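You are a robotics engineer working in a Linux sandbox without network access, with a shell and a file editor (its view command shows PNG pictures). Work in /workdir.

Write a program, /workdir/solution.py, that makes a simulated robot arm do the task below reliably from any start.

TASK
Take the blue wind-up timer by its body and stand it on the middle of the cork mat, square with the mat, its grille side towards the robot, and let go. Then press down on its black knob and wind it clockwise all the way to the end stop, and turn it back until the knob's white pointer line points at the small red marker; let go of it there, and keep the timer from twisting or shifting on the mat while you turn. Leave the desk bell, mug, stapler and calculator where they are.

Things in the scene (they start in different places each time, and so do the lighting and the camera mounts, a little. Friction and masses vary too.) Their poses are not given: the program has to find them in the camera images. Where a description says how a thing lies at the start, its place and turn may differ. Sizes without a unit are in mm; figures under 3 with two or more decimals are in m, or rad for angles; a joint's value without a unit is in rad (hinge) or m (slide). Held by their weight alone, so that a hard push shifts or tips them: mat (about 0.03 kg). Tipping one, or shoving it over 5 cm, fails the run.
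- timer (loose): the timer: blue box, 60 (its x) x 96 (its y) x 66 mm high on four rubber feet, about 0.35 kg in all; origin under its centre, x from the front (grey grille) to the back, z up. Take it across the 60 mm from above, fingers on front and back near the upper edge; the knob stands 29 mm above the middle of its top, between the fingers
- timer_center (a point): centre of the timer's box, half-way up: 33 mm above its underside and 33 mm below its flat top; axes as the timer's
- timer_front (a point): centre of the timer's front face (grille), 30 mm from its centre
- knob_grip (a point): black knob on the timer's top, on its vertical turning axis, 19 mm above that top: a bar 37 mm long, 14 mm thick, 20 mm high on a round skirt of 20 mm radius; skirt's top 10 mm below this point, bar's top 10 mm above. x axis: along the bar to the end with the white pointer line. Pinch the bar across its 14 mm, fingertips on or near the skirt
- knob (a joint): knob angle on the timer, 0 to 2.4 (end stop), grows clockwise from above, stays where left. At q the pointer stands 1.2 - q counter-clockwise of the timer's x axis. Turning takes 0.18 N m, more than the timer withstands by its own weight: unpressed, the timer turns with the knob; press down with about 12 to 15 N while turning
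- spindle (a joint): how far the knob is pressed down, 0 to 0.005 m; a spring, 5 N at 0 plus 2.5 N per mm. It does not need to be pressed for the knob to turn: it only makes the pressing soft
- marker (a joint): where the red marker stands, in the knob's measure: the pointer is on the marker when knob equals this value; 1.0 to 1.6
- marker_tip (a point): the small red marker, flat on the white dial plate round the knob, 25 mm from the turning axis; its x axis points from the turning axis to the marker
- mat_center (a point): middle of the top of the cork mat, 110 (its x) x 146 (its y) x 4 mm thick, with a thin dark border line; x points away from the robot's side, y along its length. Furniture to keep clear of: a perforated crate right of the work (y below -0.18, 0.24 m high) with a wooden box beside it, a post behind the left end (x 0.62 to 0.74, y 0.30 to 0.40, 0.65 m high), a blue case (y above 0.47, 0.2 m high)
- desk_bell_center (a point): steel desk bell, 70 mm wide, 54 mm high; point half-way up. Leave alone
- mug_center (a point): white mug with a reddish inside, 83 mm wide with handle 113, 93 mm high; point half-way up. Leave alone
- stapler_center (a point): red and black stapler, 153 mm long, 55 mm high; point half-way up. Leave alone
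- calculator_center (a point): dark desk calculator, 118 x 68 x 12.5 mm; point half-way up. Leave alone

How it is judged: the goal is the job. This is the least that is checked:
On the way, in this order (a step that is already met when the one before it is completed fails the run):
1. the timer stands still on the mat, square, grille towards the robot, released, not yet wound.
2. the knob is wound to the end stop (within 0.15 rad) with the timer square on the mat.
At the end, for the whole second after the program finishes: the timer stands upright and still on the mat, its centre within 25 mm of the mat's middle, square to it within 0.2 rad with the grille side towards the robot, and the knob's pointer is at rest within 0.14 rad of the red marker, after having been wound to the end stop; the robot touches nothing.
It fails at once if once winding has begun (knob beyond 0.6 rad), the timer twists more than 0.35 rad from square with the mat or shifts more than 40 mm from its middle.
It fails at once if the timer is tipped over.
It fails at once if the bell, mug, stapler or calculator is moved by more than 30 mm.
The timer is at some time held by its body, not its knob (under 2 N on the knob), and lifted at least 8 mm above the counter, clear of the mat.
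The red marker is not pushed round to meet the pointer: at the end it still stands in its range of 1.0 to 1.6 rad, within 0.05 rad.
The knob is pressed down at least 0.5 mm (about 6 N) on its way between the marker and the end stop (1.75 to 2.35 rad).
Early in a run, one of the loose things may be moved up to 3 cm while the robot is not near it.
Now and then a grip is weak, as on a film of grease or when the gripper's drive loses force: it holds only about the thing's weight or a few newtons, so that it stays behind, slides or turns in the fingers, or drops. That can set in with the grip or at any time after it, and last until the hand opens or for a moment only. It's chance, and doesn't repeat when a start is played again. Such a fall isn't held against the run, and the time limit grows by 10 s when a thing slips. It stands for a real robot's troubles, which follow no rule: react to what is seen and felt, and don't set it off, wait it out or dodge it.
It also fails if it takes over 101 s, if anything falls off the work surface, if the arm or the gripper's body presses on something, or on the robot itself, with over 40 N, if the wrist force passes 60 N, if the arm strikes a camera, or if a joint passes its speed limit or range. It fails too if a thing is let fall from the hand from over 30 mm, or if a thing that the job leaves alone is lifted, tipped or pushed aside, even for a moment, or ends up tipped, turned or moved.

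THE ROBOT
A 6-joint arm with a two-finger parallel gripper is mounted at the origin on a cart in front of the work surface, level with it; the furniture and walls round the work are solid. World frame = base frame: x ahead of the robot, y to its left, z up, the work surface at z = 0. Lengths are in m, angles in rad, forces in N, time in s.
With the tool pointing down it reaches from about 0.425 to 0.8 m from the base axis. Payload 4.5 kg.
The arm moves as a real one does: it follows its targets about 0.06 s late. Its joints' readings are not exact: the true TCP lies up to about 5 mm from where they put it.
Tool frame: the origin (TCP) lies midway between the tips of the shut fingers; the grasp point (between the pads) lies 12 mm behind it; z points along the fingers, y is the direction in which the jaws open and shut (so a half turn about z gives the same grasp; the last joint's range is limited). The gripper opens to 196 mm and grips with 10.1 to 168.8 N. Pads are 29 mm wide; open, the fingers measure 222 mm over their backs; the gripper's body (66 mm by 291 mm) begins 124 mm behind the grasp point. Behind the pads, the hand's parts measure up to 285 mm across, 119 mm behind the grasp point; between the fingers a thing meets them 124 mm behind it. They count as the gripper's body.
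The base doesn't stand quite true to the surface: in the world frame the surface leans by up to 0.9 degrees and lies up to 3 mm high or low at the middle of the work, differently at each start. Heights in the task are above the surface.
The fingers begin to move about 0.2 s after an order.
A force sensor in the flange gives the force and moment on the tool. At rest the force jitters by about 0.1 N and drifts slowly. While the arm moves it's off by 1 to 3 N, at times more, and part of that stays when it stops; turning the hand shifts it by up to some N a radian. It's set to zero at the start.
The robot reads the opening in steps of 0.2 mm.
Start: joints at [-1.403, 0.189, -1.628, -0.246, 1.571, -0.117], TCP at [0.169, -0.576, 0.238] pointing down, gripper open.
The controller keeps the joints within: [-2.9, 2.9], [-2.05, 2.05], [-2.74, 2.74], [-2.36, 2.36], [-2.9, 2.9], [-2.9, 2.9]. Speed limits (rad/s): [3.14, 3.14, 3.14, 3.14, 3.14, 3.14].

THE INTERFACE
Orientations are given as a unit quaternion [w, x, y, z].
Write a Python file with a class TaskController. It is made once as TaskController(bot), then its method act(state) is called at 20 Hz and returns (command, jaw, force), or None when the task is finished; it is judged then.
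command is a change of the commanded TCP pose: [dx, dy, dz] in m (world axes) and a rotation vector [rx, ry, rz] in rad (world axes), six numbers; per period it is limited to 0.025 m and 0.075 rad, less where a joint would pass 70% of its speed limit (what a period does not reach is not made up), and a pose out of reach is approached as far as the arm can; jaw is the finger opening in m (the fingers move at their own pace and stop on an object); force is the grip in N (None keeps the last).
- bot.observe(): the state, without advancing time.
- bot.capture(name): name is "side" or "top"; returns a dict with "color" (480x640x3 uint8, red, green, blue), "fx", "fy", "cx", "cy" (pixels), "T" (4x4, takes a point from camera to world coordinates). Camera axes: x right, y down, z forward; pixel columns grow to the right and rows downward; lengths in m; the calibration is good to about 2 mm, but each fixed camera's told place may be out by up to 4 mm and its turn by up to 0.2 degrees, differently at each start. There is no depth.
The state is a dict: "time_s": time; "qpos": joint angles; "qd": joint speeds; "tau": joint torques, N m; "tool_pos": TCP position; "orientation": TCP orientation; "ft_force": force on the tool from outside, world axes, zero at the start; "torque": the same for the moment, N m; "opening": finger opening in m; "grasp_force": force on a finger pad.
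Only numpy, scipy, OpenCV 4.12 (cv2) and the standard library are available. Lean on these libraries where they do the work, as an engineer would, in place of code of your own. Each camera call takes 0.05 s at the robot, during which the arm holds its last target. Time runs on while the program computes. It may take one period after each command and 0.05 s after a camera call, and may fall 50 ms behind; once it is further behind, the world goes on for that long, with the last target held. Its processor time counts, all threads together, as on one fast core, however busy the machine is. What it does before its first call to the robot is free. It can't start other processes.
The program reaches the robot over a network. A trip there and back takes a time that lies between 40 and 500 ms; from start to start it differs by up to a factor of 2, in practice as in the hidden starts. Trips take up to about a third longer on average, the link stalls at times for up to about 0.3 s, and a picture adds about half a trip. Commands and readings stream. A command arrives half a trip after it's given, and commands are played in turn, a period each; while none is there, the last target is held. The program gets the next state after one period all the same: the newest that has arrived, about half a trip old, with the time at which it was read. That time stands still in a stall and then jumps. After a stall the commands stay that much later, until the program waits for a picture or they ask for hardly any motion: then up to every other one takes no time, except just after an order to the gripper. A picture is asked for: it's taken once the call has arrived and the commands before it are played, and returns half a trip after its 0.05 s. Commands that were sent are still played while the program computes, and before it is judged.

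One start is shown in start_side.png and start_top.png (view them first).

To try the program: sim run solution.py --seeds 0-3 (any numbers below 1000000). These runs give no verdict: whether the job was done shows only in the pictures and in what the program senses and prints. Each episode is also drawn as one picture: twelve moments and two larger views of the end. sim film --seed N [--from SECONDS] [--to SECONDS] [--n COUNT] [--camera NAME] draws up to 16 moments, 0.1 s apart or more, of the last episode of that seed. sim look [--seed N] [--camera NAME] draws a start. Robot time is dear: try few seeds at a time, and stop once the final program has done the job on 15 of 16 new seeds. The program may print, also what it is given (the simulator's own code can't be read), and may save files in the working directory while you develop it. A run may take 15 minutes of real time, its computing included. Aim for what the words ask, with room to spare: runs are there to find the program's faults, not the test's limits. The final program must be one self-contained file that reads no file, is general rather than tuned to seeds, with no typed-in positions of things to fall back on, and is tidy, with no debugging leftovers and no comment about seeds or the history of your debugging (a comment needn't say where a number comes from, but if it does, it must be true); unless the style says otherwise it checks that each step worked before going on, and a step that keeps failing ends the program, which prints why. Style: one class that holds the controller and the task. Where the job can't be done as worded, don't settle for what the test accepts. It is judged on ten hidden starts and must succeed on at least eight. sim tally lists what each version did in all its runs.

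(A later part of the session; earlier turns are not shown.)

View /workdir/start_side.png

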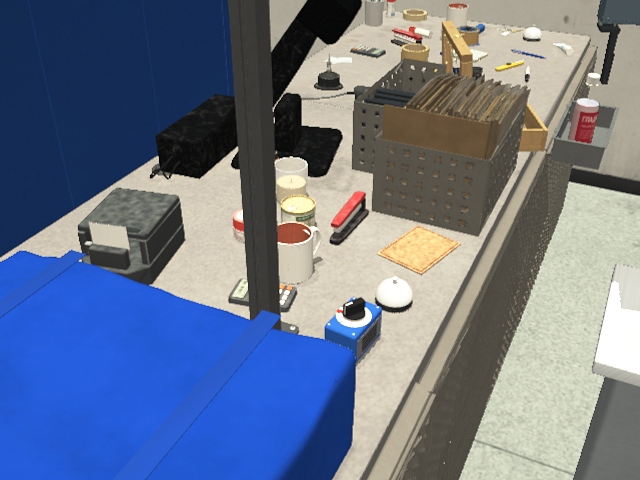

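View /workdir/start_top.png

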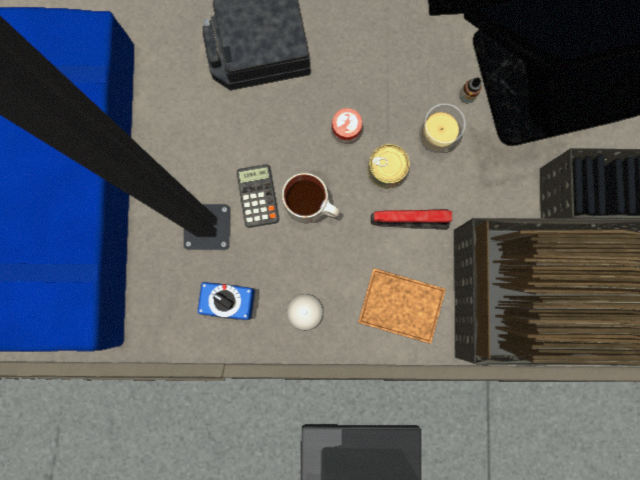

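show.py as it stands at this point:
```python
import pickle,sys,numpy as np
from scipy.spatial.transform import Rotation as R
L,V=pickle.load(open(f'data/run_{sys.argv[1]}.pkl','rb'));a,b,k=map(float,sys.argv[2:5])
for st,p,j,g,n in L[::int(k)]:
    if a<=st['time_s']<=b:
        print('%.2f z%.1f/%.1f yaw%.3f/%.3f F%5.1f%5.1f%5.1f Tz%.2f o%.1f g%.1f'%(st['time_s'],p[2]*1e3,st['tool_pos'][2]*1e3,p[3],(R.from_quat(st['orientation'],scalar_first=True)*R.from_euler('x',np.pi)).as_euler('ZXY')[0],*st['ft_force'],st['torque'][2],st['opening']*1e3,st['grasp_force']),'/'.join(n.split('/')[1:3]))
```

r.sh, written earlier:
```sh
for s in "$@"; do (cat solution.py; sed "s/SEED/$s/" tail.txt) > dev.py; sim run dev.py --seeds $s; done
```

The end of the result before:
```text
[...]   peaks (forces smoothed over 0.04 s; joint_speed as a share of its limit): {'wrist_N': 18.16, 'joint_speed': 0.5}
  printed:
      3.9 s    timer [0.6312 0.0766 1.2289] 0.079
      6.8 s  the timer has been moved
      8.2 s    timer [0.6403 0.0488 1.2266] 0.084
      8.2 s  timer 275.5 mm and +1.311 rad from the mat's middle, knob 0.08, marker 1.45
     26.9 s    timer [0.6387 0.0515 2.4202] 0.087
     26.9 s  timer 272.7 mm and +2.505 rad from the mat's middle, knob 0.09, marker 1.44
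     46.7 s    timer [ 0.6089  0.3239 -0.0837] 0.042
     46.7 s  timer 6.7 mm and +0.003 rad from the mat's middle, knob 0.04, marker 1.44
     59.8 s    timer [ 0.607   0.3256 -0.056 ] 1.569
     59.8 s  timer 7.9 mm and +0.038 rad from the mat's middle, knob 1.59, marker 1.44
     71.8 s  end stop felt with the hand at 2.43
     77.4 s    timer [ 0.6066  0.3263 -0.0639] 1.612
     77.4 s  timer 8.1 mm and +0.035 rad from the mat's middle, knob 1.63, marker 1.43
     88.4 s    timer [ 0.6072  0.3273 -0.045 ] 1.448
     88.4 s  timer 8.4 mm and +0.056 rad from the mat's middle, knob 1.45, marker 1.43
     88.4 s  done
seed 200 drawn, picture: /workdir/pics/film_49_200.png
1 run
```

```bash
cd /workdir && python3 show.py 200 62 76 8; bash r.sh 6 68 | grep -vE "s    (mat|hand|moved)"
```

View /workdir/pics/film_49_200.png

```text
62.24 z127.0/141.9 yaw1.122/1.117 F  0.8  1.1  0.5 Tz0.01 o53.0 g0.0 aim_above/move
62.65 z114.0/114.2 yaw1.122/1.121 F  1.1  0.8 -0.2 Tz0.04 o53.0 g0.0 aim_above/aim
63.26 z112.5/114.4 yaw1.122/1.122 F  1.3  1.3  0.6 Tz0.04 o53.0 g0.0 press_knob/lower
63.66 z102.3/108.7 yaw1.122/1.122 F  0.5  1.3  0.1 Tz0.06 o53.0 g0.0 press_knob/lower
64.05 z91.5/97.8 yaw1.122/1.122 F  1.4  1.5  0.4 Tz0.06 o53.0 g0.0 press_knob/lower
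64.44 z89.0/89.4 yaw1.122/1.122 F  1.3  1.4  0.8 Tz0.03 o53.0 g0.0 press_knob/lower
64.85 z89.0/89.4 yaw1.122/1.122 F  1.2  1.1  0.9 Tz0.04 o53.0 g0.0 press_knob/set_jaw
65.26 z89.0/89.4 yaw1.122/1.122 F  1.7  1.4 -0.3 Tz0.02 o36.8 g34.9 press_knob/lower
65.62 z87.2/89.4 yaw1.122/1.122 F  1.4  1.7 -0.3 Tz0.04 o36.8 g34.9 press_knob/lower
66.06 z88.2/88.2 yaw1.122/1.122 F -0.7 -0.3  5.5 Tz0.14 o36.8 g34.9 press_knob/weigh
66.45 z83.5/89.3 yaw1.122/1.122 F  3.1  0.8  4.8 Tz-0.10 o36.8 g35.0 press_knob/move
66.86 z82.4/86.6 yaw1.122/1.122 F -0.7 -1.2 10.4 Tz0.15 o36.8 g34.9 press_knob/move
67.24 z81.3/85.1 yaw1.122/1.122 F -3.0 -2.1 14.9 Tz0.37 o36.8 g34.9 press_knob/weigh
67.65 z81.3/85.3 yaw1.080/1.113 F -3.5 -2.5 14.1 Tz0.56 o36.8 g34.9 turn_knob/follow
68.04 z81.3/85.3 yaw0.966/1.037 F -3.4 -2.1 13.6 Tz0.52 o36.8 g34.9 turn_knob/follow
68.45 z81.3/85.5 yaw0.803/0.893 F -1.4 -1.4 13.6 Tz0.41 o36.8 g34.9 turn_knob/follow
68.86 z81.3/85.6 yaw0.625/0.715 F -1.0 -1.3 13.8 Tz0.32 o36.8 g34.9 turn_knob/follow
69.24 z81.3/85.7 yaw0.471/0.551 F -1.3 -1.4 14.4 Tz0.25 o36.8 g34.9 turn_knob/follow
69.65 z81.3/85.7 yaw0.373/0.417 F  1.7 -0.9 14.1 Tz0.22 o36.8 g34.9 turn_knob/follow
70.05 z81.2/86.0 yaw0.350/0.354 F  0.3 -0.7 13.3 Tz0.20 o36.8 g34.9 turn_knob/average
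70.44 z81.2/86.0 yaw0.344/0.351 F  0.7 -1.1 14.0 Tz0.21 o36.8 g34.9 turn_knob
70.86 z81.2/86.0 yaw0.320/0.333 F  0.3 -0.6 14.0 Tz0.20 o36.8 g34.9 turn_knob
71.26 z81.2/86.0 yaw0.296/0.309 F  0.0 -1.4 14.0 Tz0.22 o36.8 g34.9 turn_knob
71.65 z81.2/86.0 yaw0.284/0.286 F  1.0 -0.9 14.1 Tz0.30 o36.8 g34.9 turn_knob/average
72.06 z81.2/86.0 yaw0.300/0.285 F  1.0 -1.1 13.6 Tz0.32 o36.8 g34.8 turn_knob/follow
72.45 z81.1/85.9 yaw0.386/0.331 F -0.4 -1.8 14.3 Tz-0.23 o36.8 g34.9 turn_knob/follow
72.85 z81.1/85.0 yaw0.531/0.449 F -1.2 -1.0 15.9 Tz-0.22 o36.8 g35.0 turn_knob/follow
73.25 z81.1/84.8 yaw0.705/0.612 F  1.3 -1.0 15.8 Tz-0.23 o36.8 g35.0 turn_knob/follow
73.66 z81.2/84.7 yaw0.873/0.791 F  0.7 -1.0 16.6 Tz-0.20 o36.8 g35.0 turn_knob/follow
74.06 z81.2/84.5 yaw0.999/0.942 F -0.3 -1.7 16.1 Tz-0.14 o36.8 g35.0 turn_knob/follow
74.44 z81.2/84.4 yaw1.058/1.034 F -1.3 -2.2 16.6 Tz-0.10 o36.8 g35.0 turn_knob/follow
74.85 z81.2/84.4 yaw1.060/1.060 F -1.1 -1.5 16.7 Tz-0.08 o36.8 g35.0 turn_knob/average
75.24 z86.2/87.9 yaw1.060/1.060 F  1.9  0.6  8.7 Tz-0.16 o36.8 g25.0 set_jaw/pause
75.65 z87.1/87.0 yaw1.060/1.061 F  0.7  0.8 -0.3 Tz0.02 o41.0 g0.0 move/follow
seed 6: ran (53.14 s, 0.76 s of it while the program computed)
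  peaks (forces smoothed over 0.04 s; joint_speed as a share of its limit): {'wrist_N': 22.34, 'joint_speed': 0.47}
  printed:
      4.1 s    timer [ 0.5197  0.0851 -0.2537] 0.225
     23.1 s    timer [ 0.6547  0.2708 -0.1209] 0.208
     23.1 s  timer 0.9 mm and -0.003 rad from the mat's middle, knob 0.21, marker 1.06
     43.6 s  end stop felt with the hand at 2.45
     51.7 s    timer [ 0.6541  0.272  -0.1534] 1.058
     51.7 s  timer 0.9 mm and -0.005 rad from the mat's middle, knob 1.07, marker 1.06
     51.7 s  done
seed 6 drawn, picture: /workdir/pics/film_50_6.png
1 run
seed 68: ran (66.71 s, 1.53 s of it while the program computed)
  peaks (forces smoothed over 0.04 s; joint_speed as a share of its limit): {'wrist_N': 17.53, 'joint_speed': 0.52}
  printed:
      3.9 s    timer [0.5398 0.0323 0.148 ] 0.008
     12.2 s  the mat has been moved
     23.6 s    timer [0.5462 0.3051 0.0186] -0.016
     23.6 s  timer 2.1 mm and -0.006 rad from the mat's middle, knob -0.02, marker 1.12
     36.5 s  end stop not felt with the hand at 2.46
     39.8 s    timer [ 0.5458  0.3071 -0.0399] 2.422
     39.8 s  timer 2.0 mm and -0.004 rad from the mat's middle, knob 2.42, marker 1.11
     52.8 s    timer [0.5507 0.3108 0.8719] 2.068
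     52.8 s  timer 1.7 mm and +0.007 rad from the mat's middle, knob 2.05, marker 1.12
     65.2 s    timer [0.5511 0.3123 0.9108] 1.125
     65.2 s  timer 2.2 mm and -0.000 rad from the mat's middle, knob 1.14, marker 1.12
     65.2 s  done
seed 68 drawn, picture: /workdir/pics/film_51_68.png
1 run
```

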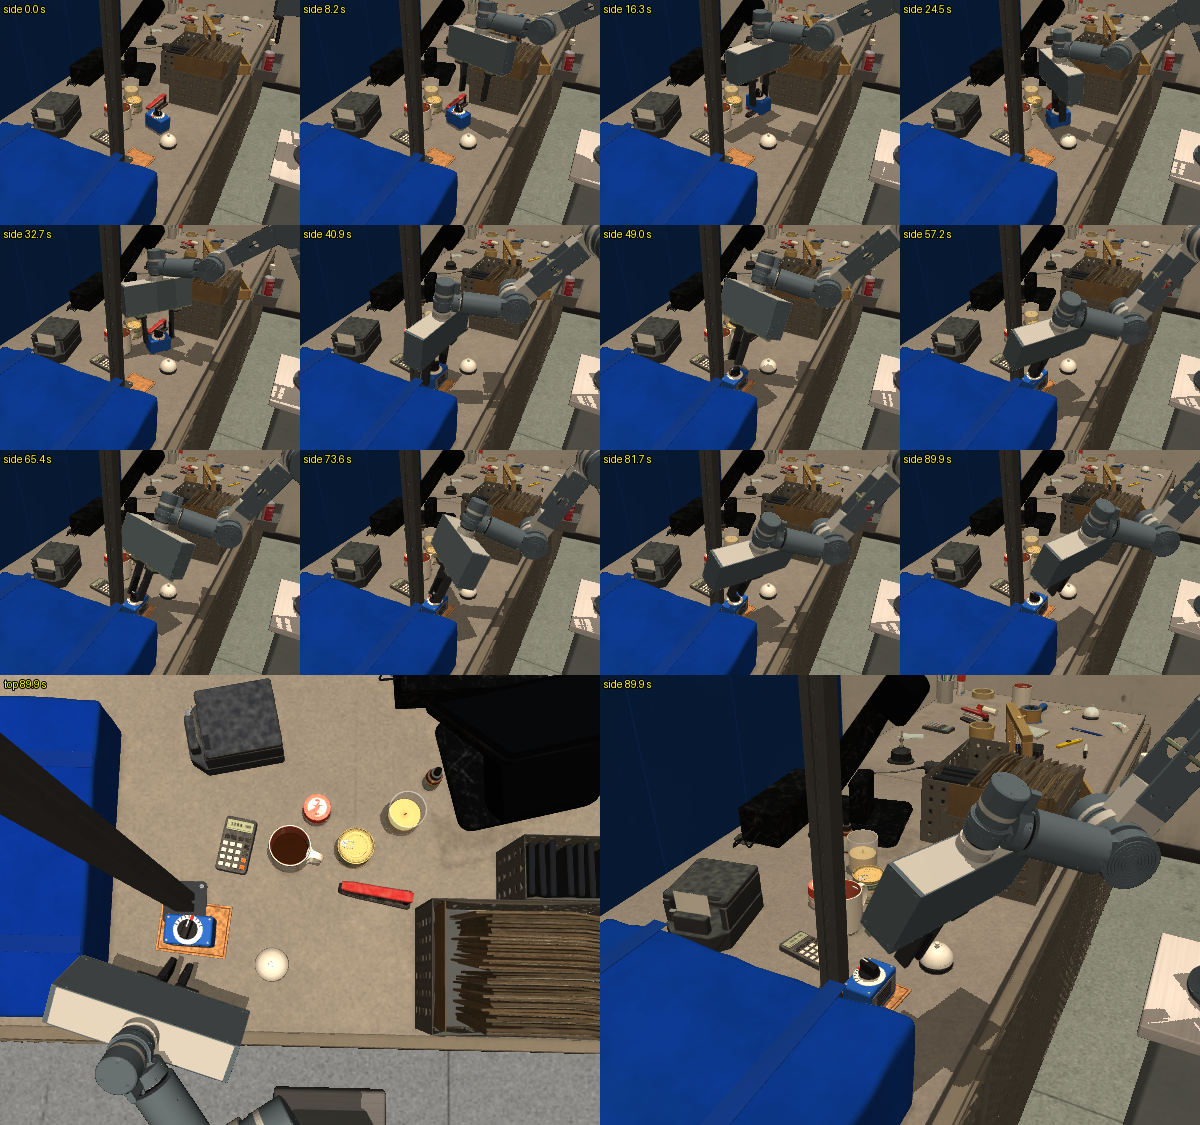

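```bash
cd /workdir && python3 show.py 68 27 64 7; python3 - <<'E'
import pickle,numpy as np
L,V=pickle.load(open('/workdir/data/run_68.pkl','rb'))
for st,p,j,g,n in L[::60]: print(round(st['time_s'],1),p.round(3),n)
E
```

View /workdir/pics/film_51_68.png

```text
27.29 z100.0/100.1 yaw1.235/1.234 F -2.7  0.8  0.2 Tz-0.01 o30.0 g0.0 press_knob/lower
27.63 z96.5/100.2 yaw1.235/1.235 F -2.7  0.8  0.5 Tz-0.00 o21.7 g0.0 press_knob/lower
27.98 z92.0/95.4 yaw1.235/1.235 F -2.4  1.0  1.3 Tz-0.01 o21.5 g0.0 press_knob/lower
28.34 z86.8/90.4 yaw1.235/1.235 F -3.3  1.2  4.7 Tz0.04 o21.5 g1.9 press_knob/lower
28.69 z89.8/89.6 yaw1.235/1.235 F -3.0  0.8  6.1 Tz0.05 o21.5 g2.8 press_knob/weigh
29.03 z85.2/89.6 yaw1.235/1.235 F -4.4  0.4  7.4 Tz0.10 o21.5 g2.8 press_knob/set_jaw
29.39 z85.2/86.9 yaw1.235/1.235 F -1.2 -2.7 11.5 Tz0.17 o18.2 g6.6 press_knob/set_jaw
29.73 z85.2/86.9 yaw1.235/1.235 F -1.3 -2.2 10.8 Tz0.15 o17.7 g10.2 press_knob/weigh
30.09 z83.2/86.9 yaw1.235/1.235 F -2.3 -1.9 11.1 Tz0.17 o17.7 g10.1 press_knob/weigh
30.44 z83.2/85.4 yaw1.230/1.235 F -3.4 -2.5 14.3 Tz0.38 o17.7 g10.5 turn_knob/follow
30.78 z83.2/84.7 yaw1.151/1.215 F -3.4 -2.2 16.8 Tz0.43 o17.7 g11.0 turn_knob/follow
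31.14 z83.2/84.9 yaw0.977/1.098 F -2.1 -0.8 15.7 Tz0.33 o17.7 g11.2 turn_knob/follow
31.48 z83.2/85.1 yaw0.723/0.898 F -1.8 -0.3 15.0 Tz0.23 o17.7 g11.0 turn_knob/follow
31.82 z83.2/85.2 yaw0.412/0.636 F -0.5 -0.6 14.0 Tz0.10 o17.7 g10.6 turn_knob/follow
32.18 z82.8/86.2 yaw0.069/0.295 F -0.2 -0.1 11.7 Tz0.07 o17.7 g9.7 turn_knob/follow
32.53 z82.4/85.9 yaw-0.276/-0.052 F  0.1 -1.8 13.8 Tz-0.02 o17.7 g9.3 turn_knob/follow
32.89 z82.2/85.7 yaw-0.594/-0.398 F -1.2 -0.7 13.9 Tz0.01 o17.7 g9.6 turn_knob/follow
33.24 z82.2/85.5 yaw-0.857/-0.699 F -0.5 -0.7 14.9 Tz-0.03 o17.7 g8.9 turn_knob/follow
33.58 z82.2/85.1 yaw-1.044/-0.932 F -1.5 -2.1 15.9 Tz-0.04 o17.7 g9.6 turn_knob/follow
33.94 z82.4/84.7 yaw-1.137/-1.089 F -2.6 -3.1 17.0 Tz-0.07 o17.7 g10.3 turn_knob/follow
34.29 z82.4/84.7 yaw-1.146/-1.145 F -2.8 -2.7 17.6 Tz-0.11 o17.7 g10.2 turn_knob/average
34.63 z82.6/84.7 yaw-1.158/-1.146 F -3.0 -2.6 18.0 Tz-0.07 o17.7 g10.2 turn_knob
34.99 z82.8/84.9 yaw-1.179/-1.166 F -2.7 -2.2 16.6 Tz-0.08 o17.7 g10.0 turn_knob
35.34 z82.8/84.9 yaw-1.200/-1.187 F -2.9 -2.7 17.1 Tz-0.07 o17.7 g10.0 turn_knob
35.68 z82.9/84.9 yaw-1.221/-1.207 F -4.0 -2.4 17.3 Tz-0.09 o17.7 g10.1 turn_knob
36.03 z82.9/85.0 yaw-1.242/-1.225 F -3.8 -1.7 16.5 Tz-0.11 o17.7 g10.0 turn_knob
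36.39 z82.9/85.0 yaw-1.242/-1.242 F -3.5 -2.3 16.3 Tz-0.11 o17.7 g10.0 turn_knob/average
36.74 z87.9/85.4 yaw-1.242/-1.242 F -2.7 -1.8 14.5 Tz-0.02 o17.7 g9.4 set_jaw/pause
37.09 z87.9/89.0 yaw-1.242/-1.242 F  1.8  1.6  8.4 Tz0.16 o21.2 g3.5 set_jaw/pause
37.44 z96.9/89.1 yaw-1.242/-1.242 F  2.2  1.1  8.8 Tz0.19 o22.6 g3.6 move/follow
37.79 z138.9/112.2 yaw-1.242/-1.242 F -0.0 -1.5 -0.4 Tz0.01 o22.6 g0.0 move/follow
38.14 z140.0/139.8 yaw-1.242/-1.242 F  1.8  4.4  0.2 Tz0.14 o22.6 g0.0 travel/move
38.47 z140.0/139.5 yaw-1.242/-1.242 F -0.5 -0.7  0.2 Tz-0.09 o22.6 g0.0 travel/move
38.83 z140.0/141.2 yaw-1.242/-1.241 F -0.9  0.5 -0.7 Tz0.04 o22.6 g0.0 travel/move
39.19 z140.0/141.1 yaw-1.242/-1.243 F  3.9 -1.8  1.1 Tz-0.06 o22.6 g0.0 settle/pause
40.27 z140.0/139.6 yaw-1.242/-1.241 F  2.6 -1.3  0.7 Tz-0.09 o22.6 g0.0 aim_above/travel
40.63 z140.0/139.4 yaw-1.242/-1.242 F  0.8 -0.5  1.3 Tz0.02 o30.0 g0.0 aim_above/travel
40.98 z140.0/140.0 yaw-1.243/-1.241 F -2.5  1.1  0.5 Tz0.09 o30.0 g0.0 aim_above/travel
41.33 z140.0/140.6 yaw-1.250/-1.245 F -0.8 -0.4  0.7 Tz-0.05 o30.0 g0.0 aim_above/travel
41.67 z140.0/141.0 yaw-1.260/-1.255 F  0.6 -0.3 -0.2 Tz0.05 o30.0 g0.0 aim_above/travel
42.03 z128.5/140.5 yaw-1.262/-1.262 F  1.7  0.7 -0.4 Tz0.11 o30.0 g0.0 aim_above/move
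42.37 z122.4/121.9 yaw-1.262/-1.262 F -0.0  0.0 -0.5 Tz-0.01 o30.0 g0.0 aim_above/aim
42.96 z122.4/123.2 yaw-1.262/-1.262 F  0.3  0.0  0.7 Tz0.02 o30.0 g0.0 press_knob/lower
43.29 z116.4/123.0 yaw-1.262/-1.262 F -0.1  0.1  0.7 Tz-0.01 o30.0 g0.0 press_knob/lower
43.66 z106.6/113.4 yaw-1.262/-1.262 F  0.2 -0.4  1.4 Tz0.02 o30.0 g0.0 press_knob/lower
44.02 z101.4/103.0 yaw-1.262/-1.262 F  0.5  0.5 -0.5 Tz0.01 o30.0 g0.0 press_knob/lower
44.37 z101.4/101.5 yaw-1.262/-1.262 F  0.3  0.3  0.2 Tz0.02 o30.0 g0.0 press_knob/lower
44.71 z99.6/101.5 yaw-1.262/-1.262 F  0.5  0.4  0.0 Tz0.01 o23.0 g0.0 press_knob/lower
45.07 z95.3/98.5 yaw-1.262/-1.262 F  0.4  0.3 -0.4 Tz0.00 o19.5 g0.0 press_knob/lower
45.42 z90.6/94.3 yaw-1.262/-1.262 F  0.4  0.0  1.5 Tz0.02 o19.5 g0.0 press_knob/lower
45.77 z91.4/90.2 yaw-1.262/-1.262 F -2.0 -1.1  6.6 Tz-0.40 o19.5 g4.4 press_knob/weigh
46.11 z88.1/91.3 yaw-1.262/-1.262 F -0.4  0.3  7.0 Tz-0.10 o19.5 g3.1 press_knob/move
46.28 z87.0/91.0 yaw-1.262/-1.262 F -2.5 -0.9  9.5 Tz-0.43 o19.5 g3.6 press_knob/set_jaw
46.81 z87.0/88.8 yaw-1.262/-1.261 F -2.7 -1.2 11.4 Tz-0.37 o15.8 g11.7 press_knob/weigh
47.17 z86.1/88.7 yaw-1.262/-1.261 F -2.6 -1.2 11.5 Tz-0.36 o15.8 g11.7 press_knob/move
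47.52 z85.1/87.6 yaw-1.262/-1.261 F -4.1 -0.5 14.9 Tz-0.55 o15.8 g12.2 press_knob/weigh
47.86 z85.1/87.6 yaw-1.217/-1.260 F -4.8 -0.7 14.9 Tz-0.60 o15.8 g12.2 turn_knob/follow
48.20 z85.1/87.0 yaw-1.016/-1.167 F -2.2  2.2 15.4 Tz-0.37 o15.8 g11.5 turn_knob/follow
48.56 z84.7/88.4 yaw-0.705/-0.914 F -0.9  1.2 11.9 Tz-0.27 o15.8 g9.8 turn_knob/follow
48.89 z84.0/88.0 yaw-0.369/-0.601 F  0.5  0.7 12.3 Tz-0.22 o15.8 g10.0 turn_knob/follow
49.27 z83.6/87.4 yaw-0.096/-0.255 F -0.2  0.2 12.6 Tz-0.28 o15.8 g10.8 turn_knob/follow
49.61 z83.6/87.1 yaw0.039/-0.031 F -1.3  2.1 12.4 Tz-0.29 o15.8 g11.0 turn_knob/follow
49.94 z83.6/87.1 yaw0.047/0.046 F -0.4  1.4 12.4 Tz-0.27 o15.8 g10.9 turn_knob/average
50.32 z88.6/87.1 yaw0.047/0.046 F -0.4  1.1 12.7 Tz-0.26 o15.8 g10.9 set_jaw/pause
50.66 z88.6/90.0 yaw0.047/0.046 F -1.0  3.6  6.6 Tz0.20 o17.1 g3.1 set_jaw/pause
51.01 z89.7/89.9 yaw0.047/0.048 F -2.6  3.8  6.6 Tz0.32 o20.6 g3.4 move/follow
51.37 z131.1/100.3 yaw0.047/0.047 F -0.2  1.6 -1.4 Tz0.02 o20.6 g0.0 move/follow
51.70 z140.0/139.4 yaw0.047/0.047 F -1.2  1.6  1.9 Tz-0.02 o20.6 g0.0 travel/move
52.06 z140.0/139.3 yaw0.047/0.046 F  0.7  0.6 -0.3 Tz-0.12 o20.6 g0.0 travel/move
53.00 z140.0/140.2 yaw0.046/0.047 F -0.6  1.4  0.4 Tz-0.02 o20.6 g0.0 aim_above/travel
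53.35 z140.0/140.4 yaw0.044/0.047 F -1.0  1.3  0.5 Tz-0.04 o28.7 g0.0 aim_above/travel
53.70 z140.0/140.5 yaw0.039/0.044 F -0.6  1.4 -0.1 Tz-0.03 o30.0 g0.0 aim_above/travel
54.04 z140.0/140.6 yaw0.032/0.038 F -0.9  1.2  0.3 Tz-0.00 o30.0 g0.0 aim_above/travel
54.40 z140.0/142.0 yaw0.027/0.032 F -0.6  0.8  0.1 Tz-0.02 o30.0 g0.0 aim_above/travel
54.75 z140.0/141.9 yaw0.025/0.027 F -0.5  1.0 -0.3 Tz-0.01 o30.0 g0.0 aim_above/travel
55.08 z111.0/138.2 yaw0.025/0.026 F  0.2  1.7  2.1 Tz-0.00 o30.0 g0.0 aim_above/move
55.44 z111.0/111.4 yaw0.025/0.025 F -1.1  1.6 -0.0 Tz0.00 o30.0 g0.0 aim_above/aim
56.00 z111.0/110.9 yaw0.025/0.025 F -0.1  1.7 -0.5 Tz0.02 o30.0 g0.0 press_knob/lower
56.36 z105.0/111.2 yaw0.025/0.025 F -0.4  2.1  0.5 Tz-0.00 o30.0 g0.0 press_knob/lower
56.70 z97.0/103.0 yaw0.025/0.025 F -0.1  1.9  0.0 Tz-0.00 o30.0 g0.0 press_knob/lower
57.05 z90.0/93.7 yaw0.025/0.025 F -0.3  2.2 -0.5 Tz-0.00 o30.0 g0.0 press_knob/lower
57.40 z90.0/90.2 yaw0.025/0.025 F -0.1  1.7 -0.5 Tz-0.00 o30.0 g0.0 press_knob/lower
57.75 z89.1/90.2 yaw0.025/0.025 F -0.2  1.6 -0.4 Tz0.01 o28.5 g0.0 press_knob/lower
58.10 z84.3/87.8 yaw0.025/0.025 F -0.2  1.3 -0.2 Tz-0.02 o17.1 g0.2 press_knob/lower
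58.44 z79.5/83.1 yaw0.025/0.025 F -0.5  1.8 -0.0 Tz-0.00 o17.1 g0.0 press_knob/lower
58.80 z81.6/81.5 yaw0.025/0.025 F -1.5  0.6  6.4 Tz-0.02 o17.1 g2.9 press_knob/weigh
59.10 z76.9/81.6 yaw0.025/0.025 F -0.7  1.1  5.4 Tz-0.02 o17.1 g3.0 press_knob/set_jaw
59.50 z76.9/78.8 yaw0.025/0.025 F -4.3 -0.4 12.7 Tz-0.03 o17.1 g6.2 press_knob/set_jaw
59.77 z76.9/78.9 yaw0.025/0.025 F -3.0 -0.9 12.2 Tz-0.15 o14.2 g28.2 press_knob/weigh
60.19 z76.3/78.9 yaw0.025/0.025 F -3.3 -0.8 12.2 Tz-0.17 o14.2 g28.2 press_knob/move
60.56 z75.7/78.2 yaw0.025/0.025 F -4.3 -1.3 13.7 Tz-0.17 o14.2 g29.5 press_knob/weigh
60.91 z75.7/78.2 yaw0.115/0.031 F -4.0 -1.4 13.9 Tz-0.19 o14.2 g29.6 turn_knob/follow
61.26 z75.6/78.3 yaw0.399/0.205 F -3.3 -1.3 13.0 Tz-0.21 o14.2 g29.7 turn_knob/follow
61.61 z75.4/78.4 yaw0.733/0.527 F -3.4 -1.2 13.5 Tz-0.21 o14.2 g29.1 turn_knob/follow
61.96 z75.3/78.3 yaw0.946/0.833 F -3.3 -2.2 13.1 Tz-0.19 o14.2 g29.9 turn_knob/follow
62.30 z75.2/78.2 yaw0.969/0.966 F -2.7 -2.0 13.5 Tz-0.16 o14.2 g29.7 turn_knob/average
62.64 z80.2/78.2 yaw0.969/0.967 F -3.0 -2.3 13.8 Tz-0.17 o14.2 g29.7 set_jaw/pause
63.01 z80.2/81.0 yaw0.969/0.968 F -4.1  3.3  6.9 Tz-0.02 o15.8 g8.8 set_jaw/pause
63.36 z87.8/80.9 yaw0.969/0.968 F -4.5  2.7  7.7 Tz-0.02 o18.2 g9.0 move/follow
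63.71 z132.5/102.5 yaw0.969/0.969 F -2.1  1.6 -1.3 Tz0.02 o18.2 g0.0 move/follow
0.0 [ 0.169 -0.575  0.239 -1.283  0.     0.   ] leave_home/move/follow
3.0 [ 0.378  0.132  0.225 -0.024  0.     0.   ] leave_home/move/follow
6.7 [ 0.539  0.036  0.111  1.719 -0.3    0.   ] transfer/aim_above/move/follow
10.1 [ 0.539  0.036  0.045  1.719 -0.3    0.   ] transfer/take/lower
13.6 [ 0.576  0.083  0.161  1.662 -0.3    0.   ] transfer/carry/move/follow
16.8 [ 0.548  0.309  0.067  1.594 -0.3    0.   ] transfer/set_down/lower/weigh/average/settle
19.8 [ 0.548  0.309  0.05   1.594 -0.3    0.   ] transfer/set_down/lower
22.8 [ 0.548  0.217  0.14   1.594 -0.3    0.   ] inspect/travel/move/follow
26.8 [ 0.545  0.306  0.1    1.235 -0.15   0.36 ] stroke/press_knob/lower/weigh/average/settle/pause
29.8 [ 0.545  0.306  0.085  1.235 -0.15   0.36 ] stroke/press_knob/weigh/average
32.8 [ 0.547  0.307  0.082 -0.508 -0.15   0.36 ] stroke/turn_knob/follow
35.7 [ 0.548  0.306  0.083 -1.227 -0.15   0.36 ] stroke/turn_knob
38.8 [ 0.601  0.175  0.14  -1.242 -0.15   0.36 ] inspect/travel/move/follow
42.8 [ 0.547  0.307  0.122 -1.262 -0.6    0.15 ] stroke/aim_above/aim/move/follow
45.8 [ 0.547  0.307  0.091 -1.262 -0.6    0.15 ] stroke/press_knob/weigh/average/settle/pause
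48.8 [ 0.546  0.308  0.084 -0.51  -0.6    0.15 ] stroke/turn_knob/follow
51.8 [ 0.546  0.265  0.14   0.047 -0.6    0.15 ] inspect/travel/move/follow
55.3 [0.551 0.311 0.111 0.025 0.    0.   ] stroke/aim_above/aim/settle
58.5 [0.551 0.311 0.082 0.025 0.    0.   ] stroke/press_knob/lower
61.6 [0.551 0.311 0.075 0.689 0.    0.   ] stroke/turn_knob/follow
64.5 [0.551 0.161 0.14  0.969 0.    0.   ] inspect/travel/move/follow
```

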